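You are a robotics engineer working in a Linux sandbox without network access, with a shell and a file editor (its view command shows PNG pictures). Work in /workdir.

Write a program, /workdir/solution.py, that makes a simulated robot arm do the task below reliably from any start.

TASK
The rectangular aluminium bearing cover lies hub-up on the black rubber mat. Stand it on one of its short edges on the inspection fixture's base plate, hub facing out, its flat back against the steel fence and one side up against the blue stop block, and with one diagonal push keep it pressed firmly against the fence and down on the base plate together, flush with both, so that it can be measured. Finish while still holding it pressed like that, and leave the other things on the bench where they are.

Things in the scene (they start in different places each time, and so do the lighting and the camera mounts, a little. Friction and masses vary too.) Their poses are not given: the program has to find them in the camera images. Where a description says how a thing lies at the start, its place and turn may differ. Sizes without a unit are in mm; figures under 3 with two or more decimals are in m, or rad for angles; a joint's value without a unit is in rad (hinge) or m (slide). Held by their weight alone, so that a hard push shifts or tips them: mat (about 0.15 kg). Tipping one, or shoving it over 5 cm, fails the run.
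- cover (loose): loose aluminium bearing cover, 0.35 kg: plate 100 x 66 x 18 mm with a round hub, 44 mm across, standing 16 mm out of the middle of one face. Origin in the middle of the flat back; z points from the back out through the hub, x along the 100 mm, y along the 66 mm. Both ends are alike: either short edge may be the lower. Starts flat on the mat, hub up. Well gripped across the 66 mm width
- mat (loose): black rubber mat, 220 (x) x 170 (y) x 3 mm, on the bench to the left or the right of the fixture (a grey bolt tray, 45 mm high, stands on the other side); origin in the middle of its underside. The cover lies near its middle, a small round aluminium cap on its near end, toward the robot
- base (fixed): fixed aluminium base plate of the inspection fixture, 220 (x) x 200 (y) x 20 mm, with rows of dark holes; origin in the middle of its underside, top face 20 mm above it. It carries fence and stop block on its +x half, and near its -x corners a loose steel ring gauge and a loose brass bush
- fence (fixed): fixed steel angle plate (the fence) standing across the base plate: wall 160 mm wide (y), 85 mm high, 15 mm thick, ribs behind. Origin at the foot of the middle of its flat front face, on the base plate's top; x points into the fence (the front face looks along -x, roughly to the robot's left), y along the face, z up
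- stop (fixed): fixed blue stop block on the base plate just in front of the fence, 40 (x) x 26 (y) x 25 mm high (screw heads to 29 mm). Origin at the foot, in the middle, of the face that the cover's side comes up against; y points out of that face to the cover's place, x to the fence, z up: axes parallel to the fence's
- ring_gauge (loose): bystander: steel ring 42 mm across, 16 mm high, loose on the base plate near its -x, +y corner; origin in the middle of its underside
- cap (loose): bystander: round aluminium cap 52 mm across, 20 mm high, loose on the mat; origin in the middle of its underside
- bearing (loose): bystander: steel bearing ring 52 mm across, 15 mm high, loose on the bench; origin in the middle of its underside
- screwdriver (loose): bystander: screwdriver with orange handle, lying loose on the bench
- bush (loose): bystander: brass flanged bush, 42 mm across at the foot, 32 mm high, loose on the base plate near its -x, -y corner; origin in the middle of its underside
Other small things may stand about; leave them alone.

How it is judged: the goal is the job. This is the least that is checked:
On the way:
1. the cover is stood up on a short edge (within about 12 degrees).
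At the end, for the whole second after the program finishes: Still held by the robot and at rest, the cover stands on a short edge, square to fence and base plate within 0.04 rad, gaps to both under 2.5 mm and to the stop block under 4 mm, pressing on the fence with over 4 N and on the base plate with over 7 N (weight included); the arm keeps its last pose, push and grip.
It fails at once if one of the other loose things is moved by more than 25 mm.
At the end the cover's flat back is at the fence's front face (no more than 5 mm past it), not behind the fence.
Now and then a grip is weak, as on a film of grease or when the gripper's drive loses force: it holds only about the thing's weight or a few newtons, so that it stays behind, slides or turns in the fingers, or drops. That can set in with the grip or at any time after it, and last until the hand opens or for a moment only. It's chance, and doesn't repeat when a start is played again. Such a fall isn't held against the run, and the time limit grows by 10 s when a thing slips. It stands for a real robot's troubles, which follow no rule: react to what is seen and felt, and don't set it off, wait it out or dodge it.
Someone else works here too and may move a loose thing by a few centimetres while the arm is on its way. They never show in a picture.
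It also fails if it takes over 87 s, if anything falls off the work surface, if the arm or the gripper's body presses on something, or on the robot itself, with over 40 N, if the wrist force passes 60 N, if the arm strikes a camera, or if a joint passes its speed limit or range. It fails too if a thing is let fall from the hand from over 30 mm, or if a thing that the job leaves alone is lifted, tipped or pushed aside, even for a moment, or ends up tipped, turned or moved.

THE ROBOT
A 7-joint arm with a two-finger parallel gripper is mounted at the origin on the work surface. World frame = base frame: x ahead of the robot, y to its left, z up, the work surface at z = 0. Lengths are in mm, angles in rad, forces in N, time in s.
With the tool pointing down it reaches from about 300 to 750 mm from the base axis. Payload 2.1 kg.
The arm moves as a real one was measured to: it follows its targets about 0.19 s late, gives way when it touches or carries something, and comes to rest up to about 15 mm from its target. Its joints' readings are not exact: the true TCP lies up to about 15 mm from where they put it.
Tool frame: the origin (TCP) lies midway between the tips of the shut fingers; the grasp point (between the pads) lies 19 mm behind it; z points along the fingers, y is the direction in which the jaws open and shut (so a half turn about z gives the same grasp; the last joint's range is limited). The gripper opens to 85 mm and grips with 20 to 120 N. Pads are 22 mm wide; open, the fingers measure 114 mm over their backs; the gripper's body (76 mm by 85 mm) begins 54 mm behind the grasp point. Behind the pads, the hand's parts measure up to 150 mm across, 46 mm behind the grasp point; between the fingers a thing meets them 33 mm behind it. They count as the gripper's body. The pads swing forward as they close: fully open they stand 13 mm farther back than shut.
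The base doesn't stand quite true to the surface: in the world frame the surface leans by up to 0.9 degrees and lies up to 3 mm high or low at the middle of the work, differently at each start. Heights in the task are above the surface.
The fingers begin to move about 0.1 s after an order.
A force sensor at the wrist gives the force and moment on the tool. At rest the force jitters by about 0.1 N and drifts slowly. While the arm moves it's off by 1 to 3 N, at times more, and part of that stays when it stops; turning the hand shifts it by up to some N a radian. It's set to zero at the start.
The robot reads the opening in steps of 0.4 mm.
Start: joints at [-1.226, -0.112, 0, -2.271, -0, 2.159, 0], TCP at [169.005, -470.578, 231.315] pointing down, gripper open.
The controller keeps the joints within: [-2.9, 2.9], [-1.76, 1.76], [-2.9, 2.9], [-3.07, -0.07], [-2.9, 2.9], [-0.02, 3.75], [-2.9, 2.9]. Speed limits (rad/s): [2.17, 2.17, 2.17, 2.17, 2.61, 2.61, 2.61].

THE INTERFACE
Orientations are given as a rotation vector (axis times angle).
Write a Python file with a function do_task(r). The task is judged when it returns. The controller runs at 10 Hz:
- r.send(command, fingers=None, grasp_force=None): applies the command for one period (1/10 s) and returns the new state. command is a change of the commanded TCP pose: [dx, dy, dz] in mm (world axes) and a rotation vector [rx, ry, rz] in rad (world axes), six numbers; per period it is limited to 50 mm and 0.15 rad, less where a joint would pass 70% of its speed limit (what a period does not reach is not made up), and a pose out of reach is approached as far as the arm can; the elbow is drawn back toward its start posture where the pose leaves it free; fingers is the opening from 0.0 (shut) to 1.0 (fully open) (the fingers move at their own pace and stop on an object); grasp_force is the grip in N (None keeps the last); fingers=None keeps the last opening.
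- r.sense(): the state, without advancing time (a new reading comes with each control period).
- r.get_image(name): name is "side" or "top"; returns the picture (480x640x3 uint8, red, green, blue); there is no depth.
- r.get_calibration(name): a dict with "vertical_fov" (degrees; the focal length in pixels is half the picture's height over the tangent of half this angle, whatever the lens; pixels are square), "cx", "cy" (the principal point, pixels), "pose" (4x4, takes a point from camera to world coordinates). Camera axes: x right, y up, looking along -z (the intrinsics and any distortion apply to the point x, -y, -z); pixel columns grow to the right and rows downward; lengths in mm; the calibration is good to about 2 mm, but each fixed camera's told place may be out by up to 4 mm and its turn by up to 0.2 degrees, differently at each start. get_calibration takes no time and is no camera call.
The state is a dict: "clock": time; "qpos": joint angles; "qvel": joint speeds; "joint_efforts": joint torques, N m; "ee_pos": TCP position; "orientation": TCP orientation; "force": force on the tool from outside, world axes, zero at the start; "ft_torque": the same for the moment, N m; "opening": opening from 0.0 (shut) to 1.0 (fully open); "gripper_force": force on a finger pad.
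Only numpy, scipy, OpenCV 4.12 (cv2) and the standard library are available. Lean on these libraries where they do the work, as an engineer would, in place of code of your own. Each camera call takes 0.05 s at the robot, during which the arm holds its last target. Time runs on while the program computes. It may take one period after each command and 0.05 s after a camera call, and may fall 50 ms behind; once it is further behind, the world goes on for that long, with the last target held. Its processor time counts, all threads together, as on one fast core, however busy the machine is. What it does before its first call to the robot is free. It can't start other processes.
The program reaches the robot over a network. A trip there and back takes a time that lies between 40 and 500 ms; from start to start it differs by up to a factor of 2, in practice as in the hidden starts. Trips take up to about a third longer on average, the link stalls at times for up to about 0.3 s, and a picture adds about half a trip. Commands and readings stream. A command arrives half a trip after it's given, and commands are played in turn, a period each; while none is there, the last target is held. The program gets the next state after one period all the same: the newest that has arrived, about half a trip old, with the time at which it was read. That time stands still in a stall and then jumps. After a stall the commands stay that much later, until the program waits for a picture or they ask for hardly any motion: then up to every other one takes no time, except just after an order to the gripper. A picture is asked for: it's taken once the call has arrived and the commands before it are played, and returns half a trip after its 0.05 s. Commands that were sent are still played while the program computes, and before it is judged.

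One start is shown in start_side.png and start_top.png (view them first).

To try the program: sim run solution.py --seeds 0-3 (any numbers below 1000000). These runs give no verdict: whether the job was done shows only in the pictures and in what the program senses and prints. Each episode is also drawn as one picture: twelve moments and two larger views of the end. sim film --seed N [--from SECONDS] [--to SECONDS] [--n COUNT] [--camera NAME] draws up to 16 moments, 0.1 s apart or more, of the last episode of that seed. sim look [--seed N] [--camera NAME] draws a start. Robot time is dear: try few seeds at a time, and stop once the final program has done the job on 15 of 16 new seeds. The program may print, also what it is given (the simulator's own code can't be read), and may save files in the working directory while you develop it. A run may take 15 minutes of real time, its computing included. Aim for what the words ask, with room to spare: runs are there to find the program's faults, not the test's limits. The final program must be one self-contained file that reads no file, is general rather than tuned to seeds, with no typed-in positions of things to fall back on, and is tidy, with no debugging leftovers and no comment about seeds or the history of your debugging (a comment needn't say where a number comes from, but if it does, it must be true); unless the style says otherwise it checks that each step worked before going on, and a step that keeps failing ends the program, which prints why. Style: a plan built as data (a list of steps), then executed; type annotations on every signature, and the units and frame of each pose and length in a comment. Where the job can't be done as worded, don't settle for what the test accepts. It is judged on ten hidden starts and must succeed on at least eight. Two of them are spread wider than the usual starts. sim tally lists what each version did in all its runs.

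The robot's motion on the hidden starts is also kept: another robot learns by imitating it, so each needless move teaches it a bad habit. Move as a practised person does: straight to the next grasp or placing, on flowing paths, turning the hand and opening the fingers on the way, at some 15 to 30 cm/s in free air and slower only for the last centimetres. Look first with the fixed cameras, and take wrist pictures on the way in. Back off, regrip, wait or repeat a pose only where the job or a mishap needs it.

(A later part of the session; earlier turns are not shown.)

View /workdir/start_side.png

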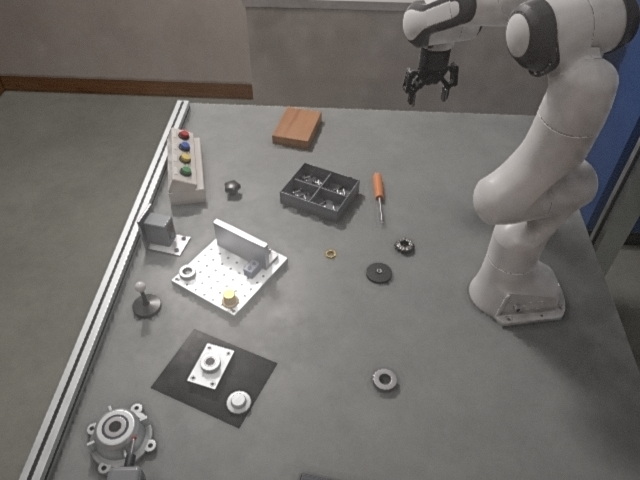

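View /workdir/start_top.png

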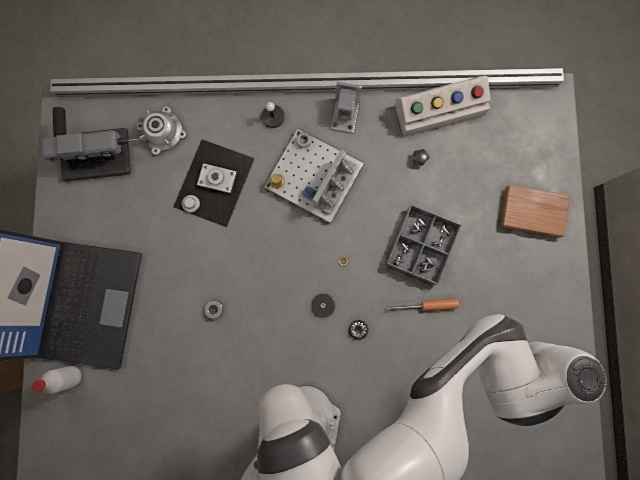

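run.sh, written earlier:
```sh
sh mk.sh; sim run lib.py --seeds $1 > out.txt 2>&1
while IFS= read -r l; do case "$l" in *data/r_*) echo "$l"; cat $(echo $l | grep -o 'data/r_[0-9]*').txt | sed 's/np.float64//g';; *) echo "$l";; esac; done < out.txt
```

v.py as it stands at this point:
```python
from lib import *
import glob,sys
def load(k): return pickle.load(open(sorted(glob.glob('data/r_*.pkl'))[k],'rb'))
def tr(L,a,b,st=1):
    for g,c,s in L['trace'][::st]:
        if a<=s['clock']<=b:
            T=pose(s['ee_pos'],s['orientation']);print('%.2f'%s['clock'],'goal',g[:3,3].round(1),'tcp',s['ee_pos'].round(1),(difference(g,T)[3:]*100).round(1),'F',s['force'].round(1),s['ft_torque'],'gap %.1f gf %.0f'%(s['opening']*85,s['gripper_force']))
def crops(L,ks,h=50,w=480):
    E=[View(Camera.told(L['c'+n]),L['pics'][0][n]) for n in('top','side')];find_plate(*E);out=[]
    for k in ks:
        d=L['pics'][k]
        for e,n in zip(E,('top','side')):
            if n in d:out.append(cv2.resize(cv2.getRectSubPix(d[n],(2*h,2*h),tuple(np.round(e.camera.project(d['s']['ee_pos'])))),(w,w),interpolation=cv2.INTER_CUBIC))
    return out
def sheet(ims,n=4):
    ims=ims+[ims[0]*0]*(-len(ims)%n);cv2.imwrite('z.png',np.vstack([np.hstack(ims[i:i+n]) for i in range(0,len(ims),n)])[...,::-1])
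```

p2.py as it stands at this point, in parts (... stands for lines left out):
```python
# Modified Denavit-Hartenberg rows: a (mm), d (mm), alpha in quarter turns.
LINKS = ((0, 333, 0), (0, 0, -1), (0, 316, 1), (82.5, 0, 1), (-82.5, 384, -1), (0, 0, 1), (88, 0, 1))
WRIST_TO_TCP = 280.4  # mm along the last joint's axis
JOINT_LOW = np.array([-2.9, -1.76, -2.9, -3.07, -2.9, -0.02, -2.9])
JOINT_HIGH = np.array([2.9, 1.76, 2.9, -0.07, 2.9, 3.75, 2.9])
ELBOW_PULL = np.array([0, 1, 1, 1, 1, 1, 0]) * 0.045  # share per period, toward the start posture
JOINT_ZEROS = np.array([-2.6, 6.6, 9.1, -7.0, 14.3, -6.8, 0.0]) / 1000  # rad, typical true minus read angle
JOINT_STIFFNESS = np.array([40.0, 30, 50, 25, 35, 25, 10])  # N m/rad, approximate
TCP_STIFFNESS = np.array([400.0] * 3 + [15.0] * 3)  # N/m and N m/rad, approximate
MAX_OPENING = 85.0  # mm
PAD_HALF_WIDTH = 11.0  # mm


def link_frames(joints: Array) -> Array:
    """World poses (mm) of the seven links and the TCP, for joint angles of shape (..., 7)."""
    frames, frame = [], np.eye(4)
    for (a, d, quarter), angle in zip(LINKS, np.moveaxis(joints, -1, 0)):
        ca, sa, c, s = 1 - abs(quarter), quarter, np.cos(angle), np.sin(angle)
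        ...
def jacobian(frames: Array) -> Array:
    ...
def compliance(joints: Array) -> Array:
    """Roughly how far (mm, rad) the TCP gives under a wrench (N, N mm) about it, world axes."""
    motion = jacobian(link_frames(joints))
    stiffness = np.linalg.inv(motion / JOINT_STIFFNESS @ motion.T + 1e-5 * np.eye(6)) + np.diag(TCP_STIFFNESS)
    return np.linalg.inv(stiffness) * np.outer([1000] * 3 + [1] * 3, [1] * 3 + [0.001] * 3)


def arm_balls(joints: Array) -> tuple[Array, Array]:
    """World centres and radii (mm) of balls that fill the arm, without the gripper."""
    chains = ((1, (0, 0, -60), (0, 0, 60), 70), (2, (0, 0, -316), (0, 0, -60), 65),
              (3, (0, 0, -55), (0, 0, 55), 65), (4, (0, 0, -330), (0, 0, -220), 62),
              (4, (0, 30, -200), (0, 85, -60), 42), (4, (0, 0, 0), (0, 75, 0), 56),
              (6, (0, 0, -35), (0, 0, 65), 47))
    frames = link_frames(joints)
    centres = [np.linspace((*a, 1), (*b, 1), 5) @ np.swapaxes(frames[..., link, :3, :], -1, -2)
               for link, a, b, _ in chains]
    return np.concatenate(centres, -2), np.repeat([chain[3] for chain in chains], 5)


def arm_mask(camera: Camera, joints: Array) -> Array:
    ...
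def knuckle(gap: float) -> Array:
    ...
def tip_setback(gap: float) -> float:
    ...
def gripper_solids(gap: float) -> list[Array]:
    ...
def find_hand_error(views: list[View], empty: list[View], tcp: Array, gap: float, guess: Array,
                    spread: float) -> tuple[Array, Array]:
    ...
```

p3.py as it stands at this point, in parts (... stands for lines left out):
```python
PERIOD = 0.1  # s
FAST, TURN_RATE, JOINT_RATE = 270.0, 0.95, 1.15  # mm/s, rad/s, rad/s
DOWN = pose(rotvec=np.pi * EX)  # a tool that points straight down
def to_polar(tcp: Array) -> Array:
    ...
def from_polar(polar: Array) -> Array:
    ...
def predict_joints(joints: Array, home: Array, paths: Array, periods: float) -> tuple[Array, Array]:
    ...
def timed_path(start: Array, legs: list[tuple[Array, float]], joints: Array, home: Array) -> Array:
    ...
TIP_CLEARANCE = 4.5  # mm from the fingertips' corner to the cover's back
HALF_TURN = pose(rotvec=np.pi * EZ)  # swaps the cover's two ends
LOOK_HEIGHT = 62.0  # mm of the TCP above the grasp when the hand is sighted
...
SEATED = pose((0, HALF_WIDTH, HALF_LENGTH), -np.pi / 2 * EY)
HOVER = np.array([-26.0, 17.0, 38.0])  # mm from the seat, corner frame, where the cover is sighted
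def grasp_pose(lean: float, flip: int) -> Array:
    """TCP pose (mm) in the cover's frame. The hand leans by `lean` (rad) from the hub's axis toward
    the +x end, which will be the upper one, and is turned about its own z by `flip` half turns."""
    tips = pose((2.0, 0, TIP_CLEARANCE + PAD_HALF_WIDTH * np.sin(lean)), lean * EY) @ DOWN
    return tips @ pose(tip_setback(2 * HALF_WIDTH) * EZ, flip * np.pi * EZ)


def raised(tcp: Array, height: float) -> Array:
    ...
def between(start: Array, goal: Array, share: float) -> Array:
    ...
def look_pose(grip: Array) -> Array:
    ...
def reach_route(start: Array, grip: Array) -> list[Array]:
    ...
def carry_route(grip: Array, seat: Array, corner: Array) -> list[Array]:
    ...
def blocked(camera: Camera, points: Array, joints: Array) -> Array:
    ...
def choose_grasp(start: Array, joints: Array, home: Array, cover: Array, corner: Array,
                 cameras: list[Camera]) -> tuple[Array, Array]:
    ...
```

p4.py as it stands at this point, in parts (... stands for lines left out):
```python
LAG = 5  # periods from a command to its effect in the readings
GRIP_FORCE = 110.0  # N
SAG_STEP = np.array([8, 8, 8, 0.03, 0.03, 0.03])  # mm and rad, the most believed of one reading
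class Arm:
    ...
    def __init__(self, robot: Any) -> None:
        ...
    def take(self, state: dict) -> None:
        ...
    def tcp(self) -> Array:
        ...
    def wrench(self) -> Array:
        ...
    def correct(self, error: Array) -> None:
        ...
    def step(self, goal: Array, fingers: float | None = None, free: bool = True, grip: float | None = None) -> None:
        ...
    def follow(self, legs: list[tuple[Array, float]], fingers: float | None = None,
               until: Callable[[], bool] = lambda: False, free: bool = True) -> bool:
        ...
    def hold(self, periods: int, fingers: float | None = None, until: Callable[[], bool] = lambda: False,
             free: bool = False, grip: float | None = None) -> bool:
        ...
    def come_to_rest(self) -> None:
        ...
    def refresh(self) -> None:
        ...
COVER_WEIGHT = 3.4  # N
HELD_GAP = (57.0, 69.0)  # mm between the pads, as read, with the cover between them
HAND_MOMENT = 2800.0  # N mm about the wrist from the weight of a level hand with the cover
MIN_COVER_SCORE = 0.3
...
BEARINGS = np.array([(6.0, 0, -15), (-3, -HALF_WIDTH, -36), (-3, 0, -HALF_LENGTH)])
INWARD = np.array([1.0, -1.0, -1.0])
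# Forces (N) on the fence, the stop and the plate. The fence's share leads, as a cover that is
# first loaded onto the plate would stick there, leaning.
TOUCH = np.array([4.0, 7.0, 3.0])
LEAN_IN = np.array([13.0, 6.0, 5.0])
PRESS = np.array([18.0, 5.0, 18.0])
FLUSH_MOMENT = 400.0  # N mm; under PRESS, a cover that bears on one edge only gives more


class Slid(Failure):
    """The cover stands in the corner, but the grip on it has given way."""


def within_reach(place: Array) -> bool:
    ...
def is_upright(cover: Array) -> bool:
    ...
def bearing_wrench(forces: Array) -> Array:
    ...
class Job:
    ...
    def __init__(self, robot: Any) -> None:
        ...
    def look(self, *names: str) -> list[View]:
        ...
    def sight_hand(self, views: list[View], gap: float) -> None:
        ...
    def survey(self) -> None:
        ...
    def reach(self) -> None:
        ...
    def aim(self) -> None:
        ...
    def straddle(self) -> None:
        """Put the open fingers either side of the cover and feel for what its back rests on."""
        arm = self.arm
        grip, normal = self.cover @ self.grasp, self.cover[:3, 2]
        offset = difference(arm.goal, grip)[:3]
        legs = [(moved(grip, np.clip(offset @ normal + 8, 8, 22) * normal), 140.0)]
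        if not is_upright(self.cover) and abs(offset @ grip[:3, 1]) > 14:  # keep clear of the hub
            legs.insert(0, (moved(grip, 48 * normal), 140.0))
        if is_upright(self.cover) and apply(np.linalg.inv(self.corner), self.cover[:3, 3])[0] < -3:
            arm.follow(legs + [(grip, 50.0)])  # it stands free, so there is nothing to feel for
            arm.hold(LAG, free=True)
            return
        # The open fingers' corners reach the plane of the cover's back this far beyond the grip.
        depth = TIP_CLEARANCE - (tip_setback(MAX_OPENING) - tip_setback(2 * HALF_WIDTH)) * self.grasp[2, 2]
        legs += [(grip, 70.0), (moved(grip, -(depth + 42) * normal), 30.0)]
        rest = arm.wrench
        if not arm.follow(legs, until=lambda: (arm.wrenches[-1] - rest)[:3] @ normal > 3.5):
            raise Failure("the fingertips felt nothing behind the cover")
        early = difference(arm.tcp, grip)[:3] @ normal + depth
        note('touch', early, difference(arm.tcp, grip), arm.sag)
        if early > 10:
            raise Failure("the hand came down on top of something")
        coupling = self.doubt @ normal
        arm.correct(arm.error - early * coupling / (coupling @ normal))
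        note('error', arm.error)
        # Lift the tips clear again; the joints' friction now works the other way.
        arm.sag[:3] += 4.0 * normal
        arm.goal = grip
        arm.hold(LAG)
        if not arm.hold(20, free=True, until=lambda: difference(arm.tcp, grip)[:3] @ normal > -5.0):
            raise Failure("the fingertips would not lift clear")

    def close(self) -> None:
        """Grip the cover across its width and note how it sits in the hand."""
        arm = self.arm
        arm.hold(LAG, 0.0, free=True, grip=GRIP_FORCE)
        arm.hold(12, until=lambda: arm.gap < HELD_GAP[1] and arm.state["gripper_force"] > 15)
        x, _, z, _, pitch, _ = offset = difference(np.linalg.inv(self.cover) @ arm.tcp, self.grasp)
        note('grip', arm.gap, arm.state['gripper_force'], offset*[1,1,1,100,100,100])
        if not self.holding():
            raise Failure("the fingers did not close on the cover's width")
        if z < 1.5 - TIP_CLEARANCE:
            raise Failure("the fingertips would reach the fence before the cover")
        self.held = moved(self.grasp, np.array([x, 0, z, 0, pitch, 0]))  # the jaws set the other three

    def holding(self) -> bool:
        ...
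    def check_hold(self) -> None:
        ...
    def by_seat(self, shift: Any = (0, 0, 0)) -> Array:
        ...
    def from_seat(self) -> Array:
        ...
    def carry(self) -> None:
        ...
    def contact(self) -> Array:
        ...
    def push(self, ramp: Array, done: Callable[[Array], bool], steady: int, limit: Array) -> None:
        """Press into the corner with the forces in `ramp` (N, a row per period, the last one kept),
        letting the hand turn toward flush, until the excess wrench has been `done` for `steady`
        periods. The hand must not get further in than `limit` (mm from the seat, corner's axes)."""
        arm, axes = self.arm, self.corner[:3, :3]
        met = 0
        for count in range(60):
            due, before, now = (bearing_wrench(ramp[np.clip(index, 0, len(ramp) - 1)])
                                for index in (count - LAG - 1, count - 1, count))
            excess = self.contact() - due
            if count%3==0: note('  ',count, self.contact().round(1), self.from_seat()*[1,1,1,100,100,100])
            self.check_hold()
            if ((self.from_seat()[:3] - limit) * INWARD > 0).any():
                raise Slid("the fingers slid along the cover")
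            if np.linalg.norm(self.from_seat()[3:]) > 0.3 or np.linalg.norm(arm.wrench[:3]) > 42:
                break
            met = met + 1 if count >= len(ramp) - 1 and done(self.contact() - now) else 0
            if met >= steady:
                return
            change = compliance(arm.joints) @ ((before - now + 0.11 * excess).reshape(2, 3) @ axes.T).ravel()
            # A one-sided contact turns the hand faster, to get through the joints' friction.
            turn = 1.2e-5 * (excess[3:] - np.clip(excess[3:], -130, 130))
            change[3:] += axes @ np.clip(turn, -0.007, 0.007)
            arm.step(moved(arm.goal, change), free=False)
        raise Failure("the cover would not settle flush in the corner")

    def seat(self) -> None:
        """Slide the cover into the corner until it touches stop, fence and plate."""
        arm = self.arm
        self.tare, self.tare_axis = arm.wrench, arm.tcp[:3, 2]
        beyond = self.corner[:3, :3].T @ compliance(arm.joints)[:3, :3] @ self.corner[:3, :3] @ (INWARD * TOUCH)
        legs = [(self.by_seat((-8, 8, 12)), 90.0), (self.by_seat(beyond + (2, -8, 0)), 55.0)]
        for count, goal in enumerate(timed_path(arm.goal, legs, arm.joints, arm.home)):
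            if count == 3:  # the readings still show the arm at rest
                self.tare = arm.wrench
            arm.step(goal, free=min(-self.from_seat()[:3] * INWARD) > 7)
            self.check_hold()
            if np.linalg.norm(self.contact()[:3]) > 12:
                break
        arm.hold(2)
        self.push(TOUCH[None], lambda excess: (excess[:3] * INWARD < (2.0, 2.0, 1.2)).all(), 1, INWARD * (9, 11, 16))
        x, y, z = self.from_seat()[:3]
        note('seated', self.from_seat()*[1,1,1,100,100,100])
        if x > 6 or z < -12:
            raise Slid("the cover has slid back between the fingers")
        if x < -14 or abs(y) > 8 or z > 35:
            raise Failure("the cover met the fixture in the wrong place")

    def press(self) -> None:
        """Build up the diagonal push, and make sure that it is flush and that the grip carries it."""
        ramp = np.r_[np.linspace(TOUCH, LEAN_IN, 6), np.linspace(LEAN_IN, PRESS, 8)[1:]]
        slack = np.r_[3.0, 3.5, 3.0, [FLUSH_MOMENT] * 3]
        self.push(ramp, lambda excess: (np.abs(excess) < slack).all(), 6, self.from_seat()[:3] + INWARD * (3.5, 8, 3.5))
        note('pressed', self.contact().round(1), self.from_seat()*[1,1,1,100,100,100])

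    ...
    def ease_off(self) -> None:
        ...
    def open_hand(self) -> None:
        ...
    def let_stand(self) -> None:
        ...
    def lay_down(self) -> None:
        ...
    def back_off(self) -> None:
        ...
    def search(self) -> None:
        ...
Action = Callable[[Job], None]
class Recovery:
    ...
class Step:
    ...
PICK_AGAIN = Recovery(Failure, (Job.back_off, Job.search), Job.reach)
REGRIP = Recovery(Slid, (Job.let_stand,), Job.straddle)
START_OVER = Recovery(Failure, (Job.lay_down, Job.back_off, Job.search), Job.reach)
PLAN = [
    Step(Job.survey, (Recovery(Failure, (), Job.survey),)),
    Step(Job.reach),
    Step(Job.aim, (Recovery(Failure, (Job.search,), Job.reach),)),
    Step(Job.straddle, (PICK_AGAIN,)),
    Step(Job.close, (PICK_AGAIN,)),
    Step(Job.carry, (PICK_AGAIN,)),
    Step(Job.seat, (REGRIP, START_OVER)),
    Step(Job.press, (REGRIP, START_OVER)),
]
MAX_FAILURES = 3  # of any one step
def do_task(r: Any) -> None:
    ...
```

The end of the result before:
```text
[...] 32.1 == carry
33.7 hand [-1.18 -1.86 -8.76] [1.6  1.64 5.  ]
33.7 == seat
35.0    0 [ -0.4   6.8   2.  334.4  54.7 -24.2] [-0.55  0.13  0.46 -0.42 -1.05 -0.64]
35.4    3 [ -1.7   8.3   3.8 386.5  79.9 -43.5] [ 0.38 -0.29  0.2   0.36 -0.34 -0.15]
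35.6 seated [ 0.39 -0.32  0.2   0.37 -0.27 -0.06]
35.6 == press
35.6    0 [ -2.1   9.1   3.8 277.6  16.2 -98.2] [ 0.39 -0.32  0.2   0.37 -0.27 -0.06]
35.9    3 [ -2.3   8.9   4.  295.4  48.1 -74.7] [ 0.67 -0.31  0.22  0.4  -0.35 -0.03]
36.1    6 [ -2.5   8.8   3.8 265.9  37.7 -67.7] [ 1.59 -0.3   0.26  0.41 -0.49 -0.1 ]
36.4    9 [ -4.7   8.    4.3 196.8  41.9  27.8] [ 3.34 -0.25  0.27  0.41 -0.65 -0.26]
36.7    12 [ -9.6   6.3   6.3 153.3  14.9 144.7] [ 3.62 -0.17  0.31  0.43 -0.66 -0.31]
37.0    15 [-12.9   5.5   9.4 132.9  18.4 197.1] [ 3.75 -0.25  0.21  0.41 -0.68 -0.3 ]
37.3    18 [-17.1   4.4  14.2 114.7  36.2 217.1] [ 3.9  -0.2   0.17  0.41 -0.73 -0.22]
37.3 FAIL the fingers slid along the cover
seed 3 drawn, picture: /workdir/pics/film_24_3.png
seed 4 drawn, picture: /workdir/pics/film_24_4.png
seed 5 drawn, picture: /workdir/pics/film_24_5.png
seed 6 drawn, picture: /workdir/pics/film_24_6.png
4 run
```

```bash
cd /workdir; cat > a8.py <<'E'
from v import *
from scipy.signal import lfilter
runs=[]
for f in sorted(glob.glob('data/r_*.pkl')):
    L=pickle.load(open(f,'rb'));T=L['trace'];S=[t[2] for t in T]
    q=np.array([s['qpos'] for s in S]);qd=np.array([s['qvel'] for s in S]);fr=link_frames(q);J=jacobian(fr);ax=fr[:,7,:3,2]
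    F=np.array([s['force'] for s in S]);M=np.array([s['ft_torque'] for s in S]);gap=np.array([s['opening']*85 for s in S])
    a0=ax[0];M=M+1.85*np.cross(ax-a0,EZ)-np.cross(.2804*ax,F)
    e=np.array([difference(T[max(i-4,0)][1],fr[i,7]) for i in range(len(T))]);e[:,:3]/=1000
    v=np.array([difference(T[i][1],T[max(i-7,0)][1]) for i in range(len(T))])
    ok=(np.linalg.norm(v[:,:3],axis=1)<14)&(np.linalg.norm(v[:,3:],axis=1)<.04)&(np.abs(qd).max(1)<.15)
    runs.append((q,J,np.c_[F,M],e,ok));print(ok.sum(),end=' ')
def zs(q,sig):
    z=np.zeros(7);o=[z]
    for d in np.diff(q,axis=0):
        z=np.clip(z+d/sig,-1,1);o.append(z)
    return np.array(o)
for sig in(.0005,.002,.006):
  Z=[zs(r[0],sig) for r in runs]
  def res(x):
    out=[]
    for (q,J,W,e,ok),z in zip(runs,Z):
        J,W,e,z=J[ok],W[ok],e[ok],z[ok];Kq=x[:7];Kx=np.repeat(x[7:9],3)
        Kc=np.linalg.inv(J/Kq@J.mT);fr=(Kc@(J/Kq)@(x[9:16]*z+x[16:23])[...,None])[...,0]
        ep=np.linalg.solve(Kc+np.diag(Kx),(fr-W)[...,None])[...,0]
        out.append(((ep-e)/np.repeat([.002,.006],3)).ravel())
    return np.r_[np.concatenate(out),(x[:7]/[40,30,50,25,35,25,10]-1)*3]
  x0=np.r_[40,30,50,25,35,25,10,400,15,np.ones(7)*.5,np.zeros(7)]
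  f=least_squares(res,x0,x_scale=np.maximum(x0,.5),loss='soft_l1',max_nfev=30);print(sig,f.x[:9],f.x[9:16],f.x[16:],f.fun[:-7].reshape(-1,6).std(0),f.cost)
E
python3 a8.py
```

```text
159 91 95 98 83 102 141 165 0.0005 [169.4  152.92 120.75  70.43  33.17  15.91  11.28 268.19  13.84] [1.39 1.91 1.07 1.18 0.6  0.32 0.21] [ 1.72 -1.75 -1.57 -0.77  0.47 -0.53 -0.  ] [1.25 1.45 1.72 1.6  1.74 1.42] 3505.9722604923354
0.002 [172.93 168.94 123.18  67.57  33.68  16.55  10.41 264.92  14.24] [1.12 2.17 0.82 1.17 0.56 0.32 0.18] [ 1.53 -1.61 -1.38 -0.59  0.42 -0.56  0.01] [1.25 1.42 1.78 1.68 1.83 1.47] 3663.1181193295192
0.006 [171.52 168.85 131.83  70.17  36.17  17.07   8.07 257.79  15.01] [0.89 2.1  0.7  1.26 0.54 0.33 0.15] [ 1.38 -1.54 -1.29 -0.47  0.4  -0.59 -0.01] [1.28 1.43 1.84 1.83 1.9  1.56] 3912.831539380551
```

```bash
cd /workdir; cat >> a8.py <<'E'
print('variants')
Z=[zs(r[0],.0007) for r in runs]
def res(x,free=False):
    out=[]
    for (q,J,W,e,ok),z in zip(runs,Z):
        if free: ok=ok&(np.linalg.norm(W[:,:3],axis=1)<2)
        J,W,e,z=J[ok],W[ok],e[ok],z[ok];Kq=x[:7];Kx=np.repeat(x[7:9],3)
        Kc=np.linalg.inv(J/Kq@J.mT);fr=(Kc@(J/Kq)@(x[9:16]*z+x[16:23])[...,None])[...,0]
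        ep=np.linalg.solve(Kc+np.diag(Kx),(fr-W)[...,None])[...,0]
        out.append(((ep-e)/np.repeat([.002,.006],3)).ravel())
    return np.concatenate(out)
for name,fix,val in(('nobias',range(16,23),0),('kx0',[7,8],0),('kx0 nobias',[7,8,*range(16,23)],0),('droid',range(9),None),('droid nobias',[*range(9),*range(16,23)],None)):
    x=x0.copy();fix=list(fix)
    if val is not None:x[fix]=val
    fr=[i for i in range(23) if i not in fix]
    def g(y):x[fr]=y;return res(x)
    f=least_squares(g,x0[fr],x_scale=np.maximum(x0,.5)[fr],loss='soft_l1',max_nfev=40);g(f.x)
    print(name,x[:9],x[9:16],x[16:],f.fun.reshape(-1,6).std(0),round(f.cost));y=x.copy();y[9:]=0
    print('   free',np.sqrt((res(x,1).reshape(-1,6)**2).mean(0)),'no friction model',np.sqrt((res(y,1).reshape(-1,6)**2).mean(0)))
E
python3 a8.py | tail -11
```

```text
variants
nobias [299.52 393.36 147.77  84.66  39.1   10.66   9.49 192.98  16.3 ] [1.79 4.77 0.91 0.89 0.75 0.21 0.21] [0. 0. 0. 0. 0. 0. 0.] [1.36 1.42 1.92 1.76 1.81 1.52] 4337
   free [1.57 1.41 2.04 2.2  1.73 1.38] no friction model [1.47 1.44 2.9  2.27 2.02 1.24]
kx0 [     291.72      241.51 21048343.14     2316.51       72.15       74.48       32.46        0.          0.  ] [    0.45     0.78 40453.23    10.5      0.43     0.45     0.21] [   0.45   -4.3  9449.31  -46.09   -0.04    0.04    0.09] [2.1  1.63 1.95 2.25 2.4  1.89] 5506
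   free [1.61 1.4  1.36 2.44 1.9  1.37] no friction model [1.47 1.48 2.93 2.31 2.03 1.24]
kx0 nobias [     312.04      362.53 29668857.95      505.31       72.94       72.23       37.66        0.          0.  ] [    0.59     1.44 84332.56     2.01     0.52     0.45     0.23] [0. 0. 0. 0. 0. 0. 0.] [2.19 1.63 2.39 2.1  2.37 1.82] 6409
   free [1.69 1.58 2.36 2.29 1.82 1.3 ] no friction model [1.47 1.48 2.94 2.29 2.05 1.22]
droid [ 40.  30.  50.  25.  35.  25.  10. 400.  15.] [0.4  0.61 1.3  0.98 0.66 0.3  0.22] [ 1.16 -0.52 -1.89 -0.71  1.3  -1.11 -0.12] [1.74 1.62 1.77 1.81 1.87 1.58] 4232
   free [1.8  1.31 1.46 1.57 1.97 1.39] no friction model [1.46 1.44 2.91 2.32 2.02 1.27]
droid nobias [ 40.  30.  50.  25.  35.  25.  10. 400.  15.] [ 0.47  1.16  1.27  1.24  0.88 -0.43  0.23] [0. 0. 0. 0. 0. 0. 0.] [2.2  1.7  2.21 2.06 2.07 1.79] 6670
   free [1.85 1.31 2.15 2.04 1.96 1.77] no friction model [1.46 1.44 2.91 2.32 2.02 1.27]
```

```bash
cd /workdir; cat > a9.py <<'E'
from v import *
def comp(q,Kq,kx,kr):
    J=jacobian(link_frames(q));return np.linalg.inv(np.linalg.inv(J/np.array(Kq)@J.T)+np.diag([kx]*3+[kr]*3))*np.outer([1000]*3+[1]*3,[1]*3+[.001]*3)
sc=np.array([1,1,1,100,100,100])
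for k in range(-7,0):
    L=load(k);C=L['pics'][1]['job']['corner'][:3,:3];T=L['trace'];s0=L['pics'][2]['s'];i0=L['pics'][2]['i'];print(L['txt'][1])
    loc=lambda v:(v.reshape(2,3)@C).ravel()
    for i in range(i0+25,min(i0+110,len(T)),8):
        s=T[i][2];R=pose(s['ee_pos'],s['orientation']);F=s['force']-s0['force'];M=(s['ft_torque']-s0['ft_torque'])*1000-np.cross(280*R[:3,2],F)+2800*np.cross(R[:3,2]-pose(rotvec=s0['orientation'])[:3,2],EZ);W=np.r_[F,M]
        if np.linalg.norm(F)<10:continue
        print(loc(W).round(),'act',(loc(difference(T[i-4][1],R))*sc).round(1),'droid',(loc(-comp(s['qpos'],[40,30,50,25,35,25,10],400,15)@W)*sc).round(1),'fit',(loc(-comp(s['qpos'],[170,155,120,70,33,16,11],268,14)@W)*sc).round(1))
E
python3 a9.py
```

```text
1.0 cover 0.66 [ 445.84 -286.19    1.9 ] corner [593.32 -52.11  20.19]
[ -8.   6.   4. 133. -33. 161.] act [ 19.2 -18.5   3.6  -4.5  -2.5  -3.1] droid [ 15.7  -9.7 -10.6  -2.8  -2.7  -2.6] fit [ 17.8 -12.6 -10.3  -3.5  -3.7  -3.5]
[-13.   6.   5. 111. -94.   2.] act [ 30.9 -16.6   2.6  -5.   -4.6  -3.7] droid [ 24.6  -7.8 -12.4  -3.5  -3.6  -3.1] fit [ 27.5 -11.1 -11.6  -4.2  -5.2  -3.9]
[ -12.    7.    3.   -8. -121. -350.] act [ 27.6 -17.3   4.8  -5.   -4.8  -3.1] droid [20.8 -9.5 -8.6 -3.6 -3.6 -2.2] fit [ 23.7 -12.2  -8.3  -4.4  -5.1  -3.1]
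[ -12.    7.    3.   -7. -106. -401.] act [ 26.4 -16.3   3.2  -4.9  -4.9  -2.8] droid [20.7 -9.5 -9.2 -3.6 -3.7 -2. ] fit [ 23.6 -12.1  -8.8  -4.5  -5.1  -2.9]
[ -12.    7.    4.  -34.  -94. -266.] act [ 27.  -14.9   0.9  -4.6  -5.1  -3. ] droid [ 21.6  -8.9 -10.1  -3.4  -3.7  -2.4] fit [ 24.4 -11.7  -9.6  -4.2  -5.1  -3.3]
[ -12.    7.    4.  -70.  -90. -354.] act [ 26.5 -14.2  -0.1  -4.6  -5.2  -2.9] droid [ 21.6  -8.9 -10.9  -3.4  -3.8  -2.2] fit [ 24.5 -11.7 -10.3  -4.2  -5.1  -3.1]
[ -12.    7.    4.  -95.  -22. -394.] act [ 25.8 -13.4  -0.2  -4.6  -5.2  -2.8] droid [ 21.2  -9.3 -11.1  -3.4  -3.9  -2.1] fit [ 24.1 -12.  -10.5  -4.3  -5.2  -3. ]
[ -12.    7.    4.  -90.   -1. -350.] act [ 25.4 -12.6  -0.   -4.5  -5.2  -2.9] droid [ 21.5  -9.2 -11.3  -3.4  -3.9  -2.2] fit [ 24.5 -12.  -10.6  -4.2  -5.2  -3.2]
1.0 cover 0.61 [ 416.09 -350.69   -0.36] corner [ 550.81 -136.05   19.25]
[ -6.   7.   3.  94.  41. -23.] act [ 14.8 -21.7   2.7  -3.8  -1.7  -3.2] droid [ 11.8 -12.4  -9.2  -2.6  -2.2  -1.9] fit [ 13.5 -15.   -9.1  -3.3  -2.8  -2.9]
[-13.   5.   5. 151. -30. 179.] act [ 31.2 -18.6   0.7  -4.5  -3.5  -4.3] droid [ 26.4  -8.8 -12.8  -2.9  -2.9  -3.4] fit [ 28.7 -12.4 -11.4  -3.5  -4.1  -4.2]
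[ -12.    7.    3.   57.  -50. -201.] act [ 29.7 -19.3   3.3  -4.8  -4.3  -3.6] droid [ 24.4 -10.1  -9.4  -3.2  -3.1  -2.7] fit [ 27.1 -13.1  -8.4  -3.9  -4.5  -3.6]
[ -11.    8.    2.  145.   15. -380.] act [ 25.5 -19.6   3.2  -4.9  -4.4  -3.2] droid [ 20.2 -12.   -7.8  -3.7  -3.1  -1.8] fit [ 23.  -14.7  -7.2  -4.5  -4.5  -3. ]
[ -12.    7.    3.   55.  -47. -385.] act [ 27.3 -17.3  -0.6  -4.5  -4.6  -3.5] droid [ 22.2 -11.1  -9.3  -3.5  -3.1  -2.1] fit [ 24.8 -13.8  -8.5  -4.2  -4.4  -3.1]
[ -13.    7.    5.    3.  -34. -374.] act [ 27.8 -15.5  -2.1  -4.2  -4.7  -3.7] droid [ 24.4 -10.3 -12.1  -3.4  -3.3  -2.3] fit [ 26.9 -13.3 -11.   -4.1  -4.4  -3.2]
[ -12.    7.    4.   32.  -27. -336.] act [ 25.3 -14.4  -0.   -3.9  -4.6  -3.7] droid [ 22.6 -10.6 -10.1  -3.3  -3.1  -2.2] fit [ 25.1 -13.4  -9.2  -4.   -4.3  -3.2]
[ -11.    7.    3.   28.  -29. -356.] act [ 24.3 -13.5   0.3  -3.8  -4.7  -3.7] droid [ 21.8 -10.7  -9.5  -3.3  -3.1  -2.1] fit [ 24.3 -13.4  -8.7  -4.   -4.3  -3.1]
[ -11.    6.    5.  -17.   56. -308.] act [ 24.6 -12.7  -0.6  -3.7  -4.8  -3.9] droid [ 22.2  -9.5 -11.9  -3.   -3.1  -2.1] fit [ 24.5 -12.3 -10.7  -3.7  -4.1  -3. ]
1.1 cover 0.68 [ 509.13 -259.7     1.02] corner [566.72 -50.67  17.54]
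[-10.   6.   4. 139.  25.  58.] act [ 28.1 -22.    2.2  -4.6  -2.4  -4.1] droid [ 22.2 -11.9 -10.1  -2.8  -2.   -2.8] fit [ 24.4 -15.7  -9.1  -3.6  -3.1  -3.7]
[ -17.    6.   11.  -42.   16. -100.] act [ 41.1 -23.2 -12.   -5.5  -3.7  -5. ] droid [ 35.4 -13.1 -22.3  -3.5  -2.7  -3.6] fit [ 37.4 -18.8 -19.6  -4.3  -3.6  -4.5]
[ -22.    7.   23. -350.  111. -890.] act [ 47.3 -26.5 -33.5  -7.1  -4.2  -5.1] droid [ 43.6 -16.9 -44.6  -5.4  -3.7  -2.7] fit [ 44.4 -24.5 -40.3  -6.1  -3.3  -3.4]
[ -19.    8.   19. -475.  236. -833.] act [ 41.  -24.3 -26.6  -6.4  -3.5  -5.4] droid [ 37.7 -17.4 -37.7  -4.6  -3.6  -2.7] fit [ 39.  -24.  -34.3  -5.4  -3.5  -3.6]
[ -17.    7.   15. -187.  151. -204.] act [ 38.6 -20.9 -20.   -5.7  -3.4  -5.6] droid [ 35.  -15.7 -29.5  -3.8  -3.   -3.6] fit [ 36.6 -21.9 -26.5  -4.6  -3.3  -4.5]
[ -19.    4.   19.  -47.  150. -241.] act [ 41.8 -19.7 -26.1  -6.3  -3.8  -5.2] droid [ 38.7 -12.6 -37.   -4.2  -3.   -3. ] fit [ 39.3 -19.6 -32.8  -4.7  -2.7  -3.5]
[ -19.    4.   20.  -91.  253. -324.] act [ 42.2 -20.3 -27.1  -6.5  -3.8  -5.2] droid [ 38.8 -13.3 -38.8  -4.3  -3.3  -2.9] fit [ 39.3 -20.4 -34.5  -4.8  -2.8  -3.4]
[ -19.    4.   21. -868.  361. -572.] act [ 42.2 -20.3 -27.2  -1.6  -3.2  -5.3] droid [ 38.8 -11.3 -39.9  -2.5  -3.4  -3.2] fit [ 39.1 -17.8 -35.3  -2.9  -2.6  -3.6]
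[ -19.    4.   21. -577.  340. -753.] act [ 42.2 -19.8 -27.5  -6.1  -2.8  -5.4] droid [ 37.2 -12.2 -39.8  -3.6  -3.4  -2.3] fit [ 37.5 -18.6 -35.4  -4.   -2.6  -2.7]
1.1 cover 0.77 [574.15 333.73   5.85] corner [582.24 -31.06  19.6 ]
[ -11.    7.    7. -142.  -93. -436.] act [ 21.4 -17.8  -3.5  -3.9  -2.9  -4.7] droid [ 19.9 -10.3 -16.9  -2.7  -3.4  -2.6] fit [ 21.1 -13.1 -16.3  -3.3  -3.6  -3.7]
[  -3.    8.    5.  142.  123. -173.] act [  8.1 -18.9   1.5  -1.9  -3.2  -1.9] droid [  3.9 -14.  -13.   -2.7  -2.1  -1.2] fit [  4.7 -16.4 -13.2  -3.4  -1.6  -2.4]
[ -9.   6.   6.  83. -71. 217.] act [ 22.2 -14.3   0.5  -2.5  -4.   -3.9] droid [ 17.5  -9.4 -15.1  -2.3  -2.4  -3.3] fit [ 18.2 -12.6 -14.6  -2.9  -2.6  -4.2]
1.2 cover 0.77 [653.86 215.45   3.83] corner [448.92 -23.2   21.8 ]
[ -14.    4.    7.  -21. -138. -107.] act [ 35.8 -17.1 -11.   -5.6  -4.3  -3.9] droid [ 27.1  -7.3 -14.2  -2.4  -3.1  -2.8] fit [ 28.  -10.1 -11.7  -2.7  -3.9  -3.2]
[ -22.    5.   18. -359.  -33. -806.] act [ 43.5 -19.5 -22.5  -6.5  -6.8  -4.8] droid [ 41.9 -11.4 -35.   -3.9  -5.4  -2.5] fit [ 42.1 -15.3 -30.   -4.2  -4.9  -3. ]
1.4 cover 0.66 [ 542.82 -413.      0.98] corner [539.58 -87.2   18.95]
[ -13.    6.    8. -139.  189. -100.] act [ 31.3 -17.   -8.8  -3.9  -4.1  -5. ] droid [ 26.4  -8.7 -18.2  -2.2  -4.2  -3.4] fit [ 27.4 -11.8 -16.4  -2.7  -4.4  -4.4]
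[ -23.    7.   18. -165.  216. -509.] act [ 42.6 -17.6 -26.6  -6.7  -5.2  -6.5] droid [ 44.2 -11.6 -38.5  -4.2  -6.6  -4.4] fit [ 44.8 -16.  -35.7  -4.9  -6.1  -5.6]
[ -21.    4.   21.  180.  223. -243.] act [ 39.  -17.2 -27.7  -7.2  -5.1  -7.5] droid [ 41.7  -8.4 -43.3  -4.7  -5.6  -3.6] fit [ 41.2 -12.6 -40.7  -5.2  -4.4  -4.2]
[-17.   3.  18. 512. 229. 539.] act [ 34.6 -17.9 -24.1  -6.3  -4.2  -7.3] droid [ 37.4  -8.3 -38.4  -4.5  -4.4  -4.3] fit [ 36.8 -13.1 -36.3  -5.   -3.6  -4.8]
[-15.   7.  18. -45. 399. 182.] act [ 32.9 -19.3 -22.7  -2.9  -4.5  -2.6] droid [ 31.3 -13.6 -38.9  -3.2  -5.   -3.9] fit [ 31.1 -18.  -37.   -4.   -3.6  -5. ]
[ -17.    7.   19. -406.  505. -728.] act [ 37.  -17.3 -23.2  -3.2  -4.4  -3.6] droid [ 33.7 -12.6 -41.1  -3.1  -6.2  -2.6] fit [ 33.8 -16.  -38.8  -3.9  -4.4  -3.9]
[ -20.    4.   18. -317.  299. -712.] act [ 40.5 -15.3 -21.   -7.5  -3.9  -9.1] droid [ 39.3  -6.9 -38.1  -3.1  -5.9  -3. ] fit [ 39.4 -10.1 -35.5  -3.6  -4.7  -3.8]
[-17.   1.  13. 611. 163. 557.] act [22.4 -9.1 -6.2 -3.7 -4.1 -3.1] droid [ 36.   -3.8 -28.   -4.1  -3.7  -4.1] fit [ 35.8  -7.9 -25.7  -4.4  -3.7  -4.3]
1.1 cover 0.66 [ 319.3  -330.67    2.56] corner [461.78 -12.68  20.57]
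[ -11.    6.    4.  653. -275.   63.] act [ 31.9 -21.3  -5.2  -6.7  -3.2  -3.7] droid [ 23.3 -11.4  -9.5  -4.2  -2.4  -2. ] fit [ 25.4 -14.9  -8.3  -4.9  -4.   -2.7]
[ -20.    4.   17.  175. -144. -488.] act [ 46.2 -22.9 -26.4  -5.1  -6.7  -5.1] droid [ 39.9 -11.2 -32.5  -5.5  -4.2  -2.1] fit [ 41.4 -17.1 -27.1  -5.9  -4.9  -2.4]
[ -20.    6.   25. -894.  254. -867.] act [ 46.6 -25.2 -31.4  -5.   -9.4  -6.5] droid [ 39.8 -15.9 -46.4  -4.4  -5.3  -2.3] fit [ 40.8 -22.  -39.4  -4.7  -4.6  -2.7]
[-18.   4.  21. 266. 630. 529.] act [ 43.9 -25.2 -22.4  -9.4  -7.1 -10. ] droid [ 39.5 -14.1 -39.4  -4.5  -5.   -4.5] fit [ 40.9 -21.5 -32.3  -4.8  -4.7  -4.9]
[-17.   5.  17. 813. 405. 356.] act [ 43.  -26.2 -16.2  -8.5  -5.9  -3.8] droid [ 37.4 -15.  -32.5  -5.9  -4.7  -3.3] fit [ 39.2 -21.6 -26.6  -6.4  -5.1  -3.7]
[-16.   5.  16. 508. 491. 259.] act [ 42.  -24.9 -16.2  -2.2  -5.6  -1.9] droid [ 33.9 -15.2 -31.6  -5.1  -4.7  -3.1] fit [ 35.6 -21.3 -26.1  -5.6  -4.8  -3.6]
[ -18.    6.   17. -683.  430. -663.] act [ 43.6 -21.9 -17.5  -1.5  -5.7  -2.3] droid [ 34.8 -13.7 -32.6  -3.5  -5.2  -2.2] fit [ 36.7 -18.6 -27.1  -4.   -5.1  -2.8]
[ -18.    5.   17. -661.  372. -760.] act [ 26.6 -11.3  -8.3  -2.9  -3.8  -2.2] droid [ 35.1 -12.1 -31.7  -3.6  -5.   -1.9] fit [ 37.  -17.  -26.1  -4.   -5.1  -2.4]
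```

```bash
cd /workdir; cat > a10.py <<'E'
from v import *
sc=np.array([1,1,1,100,100,100])
Kq=np.array([170,155,120,70,33,16,11.]);f=np.array([1.4,1.9,1.1,1.2,.6,.3,.2])
for k in range(-7,0):
    L=load(k);T=L['trace'];i0=L['pics'][1]['i']
    j=next(i for i in range(i0,len(T)) if T[i][0][2,3]>T[i-1][0][2,3]+5 and i>i0+8)
    e=next(i for i in range(j,len(T)) if T[i][2]['opening']<.97)-1
    P=lambda i:pose(T[i][2]['ee_pos'],T[i][2]['orientation'])
    d=(difference(T[e-4][1],P(e))-difference(T[j-7][1],P(j-3)))*sc
    J=jacobian(link_frames(T[j][2]['qpos']));Kc=np.linalg.inv(J/Kq@J.T);dq=np.linalg.pinv(J)[:,2]
    m=np.linalg.solve(Kc+np.diag([268]*3+[14]*3),Kc@(J/Kq)@(2*f*np.tanh(4*dq/abs(dq).max())))*[1000,1000,1000,100,100,100]
    print(d.round(1),m.round(1),(difference(P(e),P(j))*sc).round(1),e-j)
E
python3 a10.py
```

```text
[-5.2  2.  10.   1.   1.7 -0.6] [-3.1  3.6  6.4  0.5  0.7 -1.1] [ 5.3 -2.4  8.6 -1.1 -2.   1. ] 9
[-2.   1.  15.4  0.9  1.4 -0. ] [-3.3  3.4  5.8  0.5  0.2 -0.1] [ 3.  -5.6  9.1 -1.1 -1.3  0. ] 11
[-4.7  1.9 11.8  0.7  1.7  0.2] [-3.6  3.3  6.2  0.5  0.7 -1. ] [ 4.6 -4.7 10.4 -1.1 -1.9  0.4] 10
[-9.4 -5.4  7.8 -1.1  2.4 -1.2] [-5.5 -3.6  3.5 -1.2  0.9  0.9] [ 9.2  4.4 11.8  1.1 -2.5  1.3] 10
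[-9.5 -1.2 11.9  0.7  2.5 -1.1] [-6.5 -1.1  4.   0.2  1.7 -0.7] [ 7.5  1.6  9.5 -1.1 -1.9  0.6] 11
[-4.5 -0.1 15.9  1.1  1.7  0.2] [-3.8  3.6  5.4  0.8  0.8 -0.8] [ 4.7 -5.8  9.9 -1.5 -1.9  0.8] 14
[-6.   3.1 15.4  1.4  1.   0.6] [-2.3  4.   6.4  0.2  0.3 -0.7] [ 3.3 -5.7  8.4 -1.6 -1.4  0.3] 13
```

```bash
cd /workdir; python3 - <<'E'
def rep(f,*ps):
    s=open(f).read()
    for a,b in zip(ps[::2],ps[1::2]):
        assert a in s,a
        s=s.replace(a,b)
    open(f,'w').write(s)
import inspect
open('rep.py','w').write('''def rep(f,*ps):
    s=open(f).read()
    for a,b in zip(ps[::2],ps[1::2]):
        assert a in s,a
        s=s.replace(a,b)
    open(f,'w').write(s)
''')
rep('p2.py','np.array([40.0, 30, 50, 25, 35, 25, 10])  # N m/rad, approximate','np.array([170.0, 155, 120, 70, 33, 16, 11])  # N m/rad, approximate',
'np.array([400.0] * 3 + [15.0] * 3)  # N/m and N m/rad, approximate','np.array([270.0] * 3 + [14.0] * 3)  # N/m and N m/rad, approximate\nJOINT_FRICTION = np.array([1.7, 2.3, 1.3, 1.4, 0.7, 0.4, 0.25])  # N m, approximate',
'def arm_balls','''def friction_lag(joints: Array, direction: Array) -> Array:
    """How far (mm, rad; world axes) friction holds the TCP back when it creeps along `direction`."""
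    motion = jacobian(link_frames(joints))
    rates = np.linalg.pinv(motion)[:, :3] @ direction
    torques = JOINT_FRICTION * np.tanh(4 * rates / np.abs(rates).max())
    wrench = np.linalg.solve(motion / JOINT_STIFFNESS @ motion.T, motion / JOINT_STIFFNESS @ torques)
    return compliance(joints) @ (wrench * np.repeat([1, 1000], 3))


def arm_balls''','PAD_HALF_WIDTH = 11.0  # mm','PAD_HALF_WIDTH = 11.0  # mm\nTIP_SHORTFALL = 2.5  # mm by which the fingertips touch later than their sharp-cornered outline would')
rep('p3.py','''    tips = pose((2.0, 0, TIP_CLEARANCE + PAD_HALF_WIDTH * np.sin(lean)), lean * EY) @ DOWN
''','''    height = TIP_CLEARANCE + PAD_HALF_WIDTH * np.sin(lean) - TIP_SHORTFALL
    tips = pose((4.0, 0, height), lean * EY) @ DOWN
''')
rep('p4.py','arm.sag[:3] += 4.0 * normal','arm.sag += 2 * friction_lag(arm.joints, normal)',
'early * coupling / (coupling @ normal))','early * coupling / (coupling @ normal + 1.0))\n        grip = moved(grip, (difference(arm.tcp, grip)[:3] @ normal + depth) * normal)',
'''        arm.hold(LAG)
        if not arm.hold(20, free=True, until=lambda: difference(arm.tcp, grip)[:3] @ normal > -5.0):
''','''        risen = partial(self.is_past, moved(grip, -5 * normal), normal)
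        if not (arm.hold(10, until=risen) or arm.hold(20, free=True, until=risen)):
''',
'''    def close(self)''','''    def is_past(self, mark: Array, direction: Array) -> bool:
        """Whether the TCP is beyond the world pose `mark` (mm) along the world `direction`."""
        return bool(difference(self.arm.tcp, mark)[:3] @ direction > 0)

    def close(self)''',
'arm.hold(LAG, 0.0, free=True, grip=GRIP_FORCE)\n        arm.hold(12, until=lambda: arm.gap < HELD_GAP[1] and arm.state["gripper_force"] > 15)','arm.hold(18, 0.0, grip=GRIP_FORCE, until=lambda: arm.gap < HELD_GAP[1] and arm.state["gripper_force"] > 15)',
'range(60)','range(80)','0.11 * excess','0.1 * excess',
'''            turn = 1.2e-5 * (excess[3:] - np.clip(excess[3:], -130, 130))
            change[3:] += axes @ np.clip(turn, -0.007, 0.007)
''','''            change[3:] += axes @ (2.5e-6 * (excess[3:] - np.clip(excess[3:], -150, 150)))
''',
'''        self.push(TOUCH[None], lambda excess: (excess[:3] * INWARD < (2.0, 2.0, 1.2)).all(), 1, INWARD * (9, 11, 16))
''','''        limit = INWARD * (9, 11, 16)
        self.push(TOUCH[None], lambda excess: excess[1] > -2.5, 1, limit)
        self.push(np.linspace(TOUCH, LEAN_IN, 6), lambda excess: (excess[:3] * INWARD < (3.0, 3.0, 1.5)).all(), 1, limit)
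''',
'x > 6 or','x > 5 or',
'''        ramp = np.r_[np.linspace(TOUCH, LEAN_IN, 6), np.linspace(LEAN_IN, PRESS, 8)[1:]]
''','',
'self.push(ramp, lambda excess: (np.abs(excess) < slack).all(), 6, self.from_seat()[:3] + INWARD * (3.5, 8, 3.5))','limit = self.from_seat()[:3] + INWARD * (3.5, 8, 4)\n        self.push(np.linspace(LEAN_IN, PRESS, 8), lambda excess: (np.abs(excess) < slack).all(), 5, limit)',
'np.r_[3.0, 3.5, 3.0,','np.r_[4.0, 4.0, 4.0,','FLUSH_MOMENT = 400.0','FLUSH_MOMENT = 430.0')
open('dev.py','a').write('MAX_FAILURES=1\n')
E
sh run.sh 3-4
```

```text
seed 3: ran (20.88 s, 0.38 s of it while the program computed)
  peaks (forces smoothed over 0.04 s; joint_speed as a share of its limit): {'wrist_N': 26.75, 'joint_speed': 0.45}
  printed:
    The cover is held pressed into the corner.
    data/r_1799215024842667818
0.0 == survey
1.1 cover 0.66 [ 319.3  -330.67    2.56] corner [461.78 -12.68  20.57]
1.1 == reach
1.2 plan 45.00 [8.12 8.49 9.23] [0.62 0.75] 0.26 [-1.02  0.74  0.11 -1.72  0.15  1.71  0.23] [ 0.05  0.47  0.23 -2.04 -0.78  1.87  2.64]
3.2 == aim
4.4 hand [-0.57  0.17  2.69] [1.27 2.08 2.19]
4.5 cover 0.65 [ 0.1  -0.23  0.   -0.    0.   -0.  ]
4.5 == straddle
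6.5 touch -2.20 [  1.04   0.83 -11.27   0.01   0.01  -0.01] [ 3.67  2.37  1.75  0.01 -0.01 -0.01]
6.5 error [-0.57  1.18  4.51]
7.2 == close
7.9 grip 61.88 119.42 [ 0.55  1.56  5.54  0.03 -0.49 -0.98]
7.9 == carry
12.7 hand [-2.74 -1.42  3.98] [1.66 1.5  5.  ]
12.7 == seat
14.4    0 [ -1.7   2.1   5.  177.2  68.1 -71.4] [-0.58 -1.96  3.41 -0.25 -0.97  0.78]
14.7    3 [  -3.3    4.7    6.   250.1   56.1 -210.4] [-0.69 -2.87  2.81  1.33  0.14  1.49]
14.7    0 [  -3.3    4.7    6.   250.1   56.1 -210.4] [-0.69 -2.87  2.81  1.33  0.14  1.49]
14.9    3 [  -3.9    4.8    6.1  101.9   76.3 -186.1] [-0.82 -3.02  2.72  1.8  -0.06  2.01]
15.3    6 [  -4.3    5.7    5.6  -23.7   61.  -183.3] [-0.64 -3.15  2.85  2.17 -0.19  1.7 ]
15.5    9 [  -5.     6.2    5.1  -37.5   44.7 -195.1] [-0.42 -3.23  2.91  2.34 -0.23  1.47]
15.9    12 [ -11.     6.7    5.  -140.2  -36.2 -411.3] [ 0.31 -3.4   3.1   2.68 -0.15  0.65]
15.9 seated [ 0.31 -3.4   3.1   2.68 -0.15  0.65]
15.9 == press
15.9    0 [ -11.     6.7    5.  -140.2  -36.2 -411.3] [ 0.31 -3.4   3.1   2.68 -0.15  0.65]
16.2    3 [ -12.7    7.     4.3 -120.8  -53.4 -361.4] [ 0.42 -3.54  3.19  2.94 -0.15  0.35]
16.5    6 [ -13.7    7.1    3.7  -76.1  -50.4 -273.1] [ 0.55 -3.57  3.2   2.93 -0.1   0.3 ]
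16.8    9 [ -15.     7.2    4.5  -21.3  -68.6 -232.9] [ 0.65 -3.62  3.14  2.89 -0.02  0.26]
17.1    12 [ -17.4    7.1    9.   -49.4  -83.  -259.1] [ 0.78 -3.65  3.04  2.88  0.    0.25]
17.4    15 [ -19.6    6.9   13.8  -90.3  -77.1 -333.5] [ 0.83 -3.7   2.89  2.86 -0.02  0.3 ]
17.7    18 [ -20.4    7.    16.1 -148.6  -83.1 -404.3] [ 0.91 -3.77  2.8   2.82 -0.1   0.32]
17.8 pressed [ -20.6    7.1   17.  -173.7  -85.7 -442.6] [ 0.87 -3.73  2.81  2.84 -0.15  0.34]
18.6 held [ -20.6    7.8   19.  -205.   -59.7 -474.8] [ 0.92 -3.79  2.72  2.78 -0.25  0.34]
seed 4: ran (23.32 s, 0.38 s of it while the program computed)
  peaks (forces smoothed over 0.04 s; joint_speed as a share of its limit): {'wrist_N': 27.7, 'joint_speed': 0.44}
  printed:
    The cover is held pressed into the corner.
    data/r_1799215026740956839
0.0 == survey
1.5 cover 0.66 [ 542.82 -413.      0.98] corner [539.58 -87.2   18.95]
1.5 == reach
1.5 plan 28.00 [ 8.61 10.02 10.23] [0.69 0.92] 0.46 [-0.89  1.05  0.16 -1.11  0.23  1.82  0.78] [ 0.34  0.94 -0.24 -1.38 -0.58  1.52  2.44]
4.2 == aim
5.7 hand [-1.64 -4.34 -9.3 ] [1.34 3.06 2.72]
5.7 cover 0.65 [ 0.18  0.12 -0.    0.    0.    0.  ]
5.7 == straddle
7.8 touch -2.77 [ -1.33   1.66 -12.98   0.01   0.01  -0.01] [ 6.3   3.17  1.82  0.01 -0.03 -0.01]
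7.8 error [-2.04 -2.3  -6.85]
8.5 == close
9.2 grip 62.27 123.08 [-0.32 -0.03  3.46  0.41 -0.   -0.3 ]
9.2 == carry
13.6 hand [-3.12 -0.45 -7.4 ] [2.04 1.61 4.89]
13.6 == seat
15.3    0 [  -0.5    4.4    0.7  118.2   44.4 -135.2] [-0.75 -1.9  -1.98 -0.12 -1.55  0.83]
15.4    0 [  -0.7    5.7    1.5  134.6  164.4 -165.6] [ 0.28 -2.14 -2.73  0.35 -1.19  1.04]
15.7    3 [  -2.4    7.3    1.8  162.3  131.4 -163. ] [ 0.37 -2.5  -3.25  1.38 -0.02  2.06]
15.9    6 [  -3.1    7.5    2.   145.2  121.3 -208.3] [ 0.29 -2.53 -3.15  1.58 -0.16  2.43]
16.4    9 [  -7.2    7.3    2.8  109.4  102.  -285.4] [ 0.67 -2.54 -3.05  1.77 -0.29  2.5 ]
16.6 seated [ 0.93 -2.57 -3.13  1.86 -0.12  2.26]
16.6 == press
16.6    0 [ -12.     7.2    3.9   52.    65.7 -453.2] [ 0.93 -2.57 -3.13  1.86 -0.12  2.26]
16.8    3 [ -14.6    7.4    4.5    1.     1.6 -565.7] [ 1.07 -2.63 -3.27  1.95  0.06  2.05]
17.1    6 [ -15.2    7.4    4.7    8.5   10.5 -558.6] [ 1.13 -2.68 -3.35  2.03  0.24  1.85]
17.4    9 [ -16.9    8.1    5.9   27.   -54.1 -665.3] [ 1.2  -2.7  -5.92  1.99  0.86  1.87]
17.7    12 [ -19.4    8.4   10.3  -84.8  -75.2 -761.9] [ 1.23 -2.78 -6.31  1.98  0.91  1.88]
18.0    15 [ -21.3    8.4   14.2 -126.6  -68.2 -800. ] [ 1.27 -2.82 -6.44  1.97  0.93  1.85]
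18.4    18 [ -21.8    8.8   15.5 -215.7  -85.1 -814.4] [ 1.31 -2.86 -6.51  2.01  1.02  1.74]
18.6    21 [ -22.2    9.1   17.2 -336.8  -61.1 -791.2] [ 1.34 -2.85 -6.58  2.04  1.09  1.63]
18.9    24 [ -21.7    8.5   18.5 -455.3  -79.2 -742.8] [ 1.33 -2.85 -6.69  2.07  1.27  1.39]
19.2    27 [ -21.     7.5   19.7 -536.   -64.  -671.6] [ 1.33 -2.83 -6.74  2.11  1.45  1.13]
19.5    30 [ -20.1    6.3   20.3 -552.4 -124.  -513.7] [ 1.33 -2.79 -6.79  2.12  1.61  0.88]
19.8    33 [ -19.     5.3   20.  -316.1  -55.  -184. ] [ 1.35 -2.78 -6.79  1.95  1.33  0.72]
20.1    36 [ -18.4    4.9   19.2 -159.2  -37.7   15.5] [ 1.39 -2.6  -6.86  1.39  1.01  0.65]
20.3 pressed [ -18.1    5.1   18.6 -141.   -12.5   41. ] [ 1.41 -2.5  -6.92  0.98  0.81  0.64]
21.2 held [-17.7   4.9  17.7 125.2 116.8 152.4] [ 1.51 -2.38 -7.01  0.24  0.16  0.59]
seed 3 drawn, picture: /workdir/pics/film_26_3.png
seed 4 drawn, picture: /workdir/pics/film_26_4.png
2 run
```

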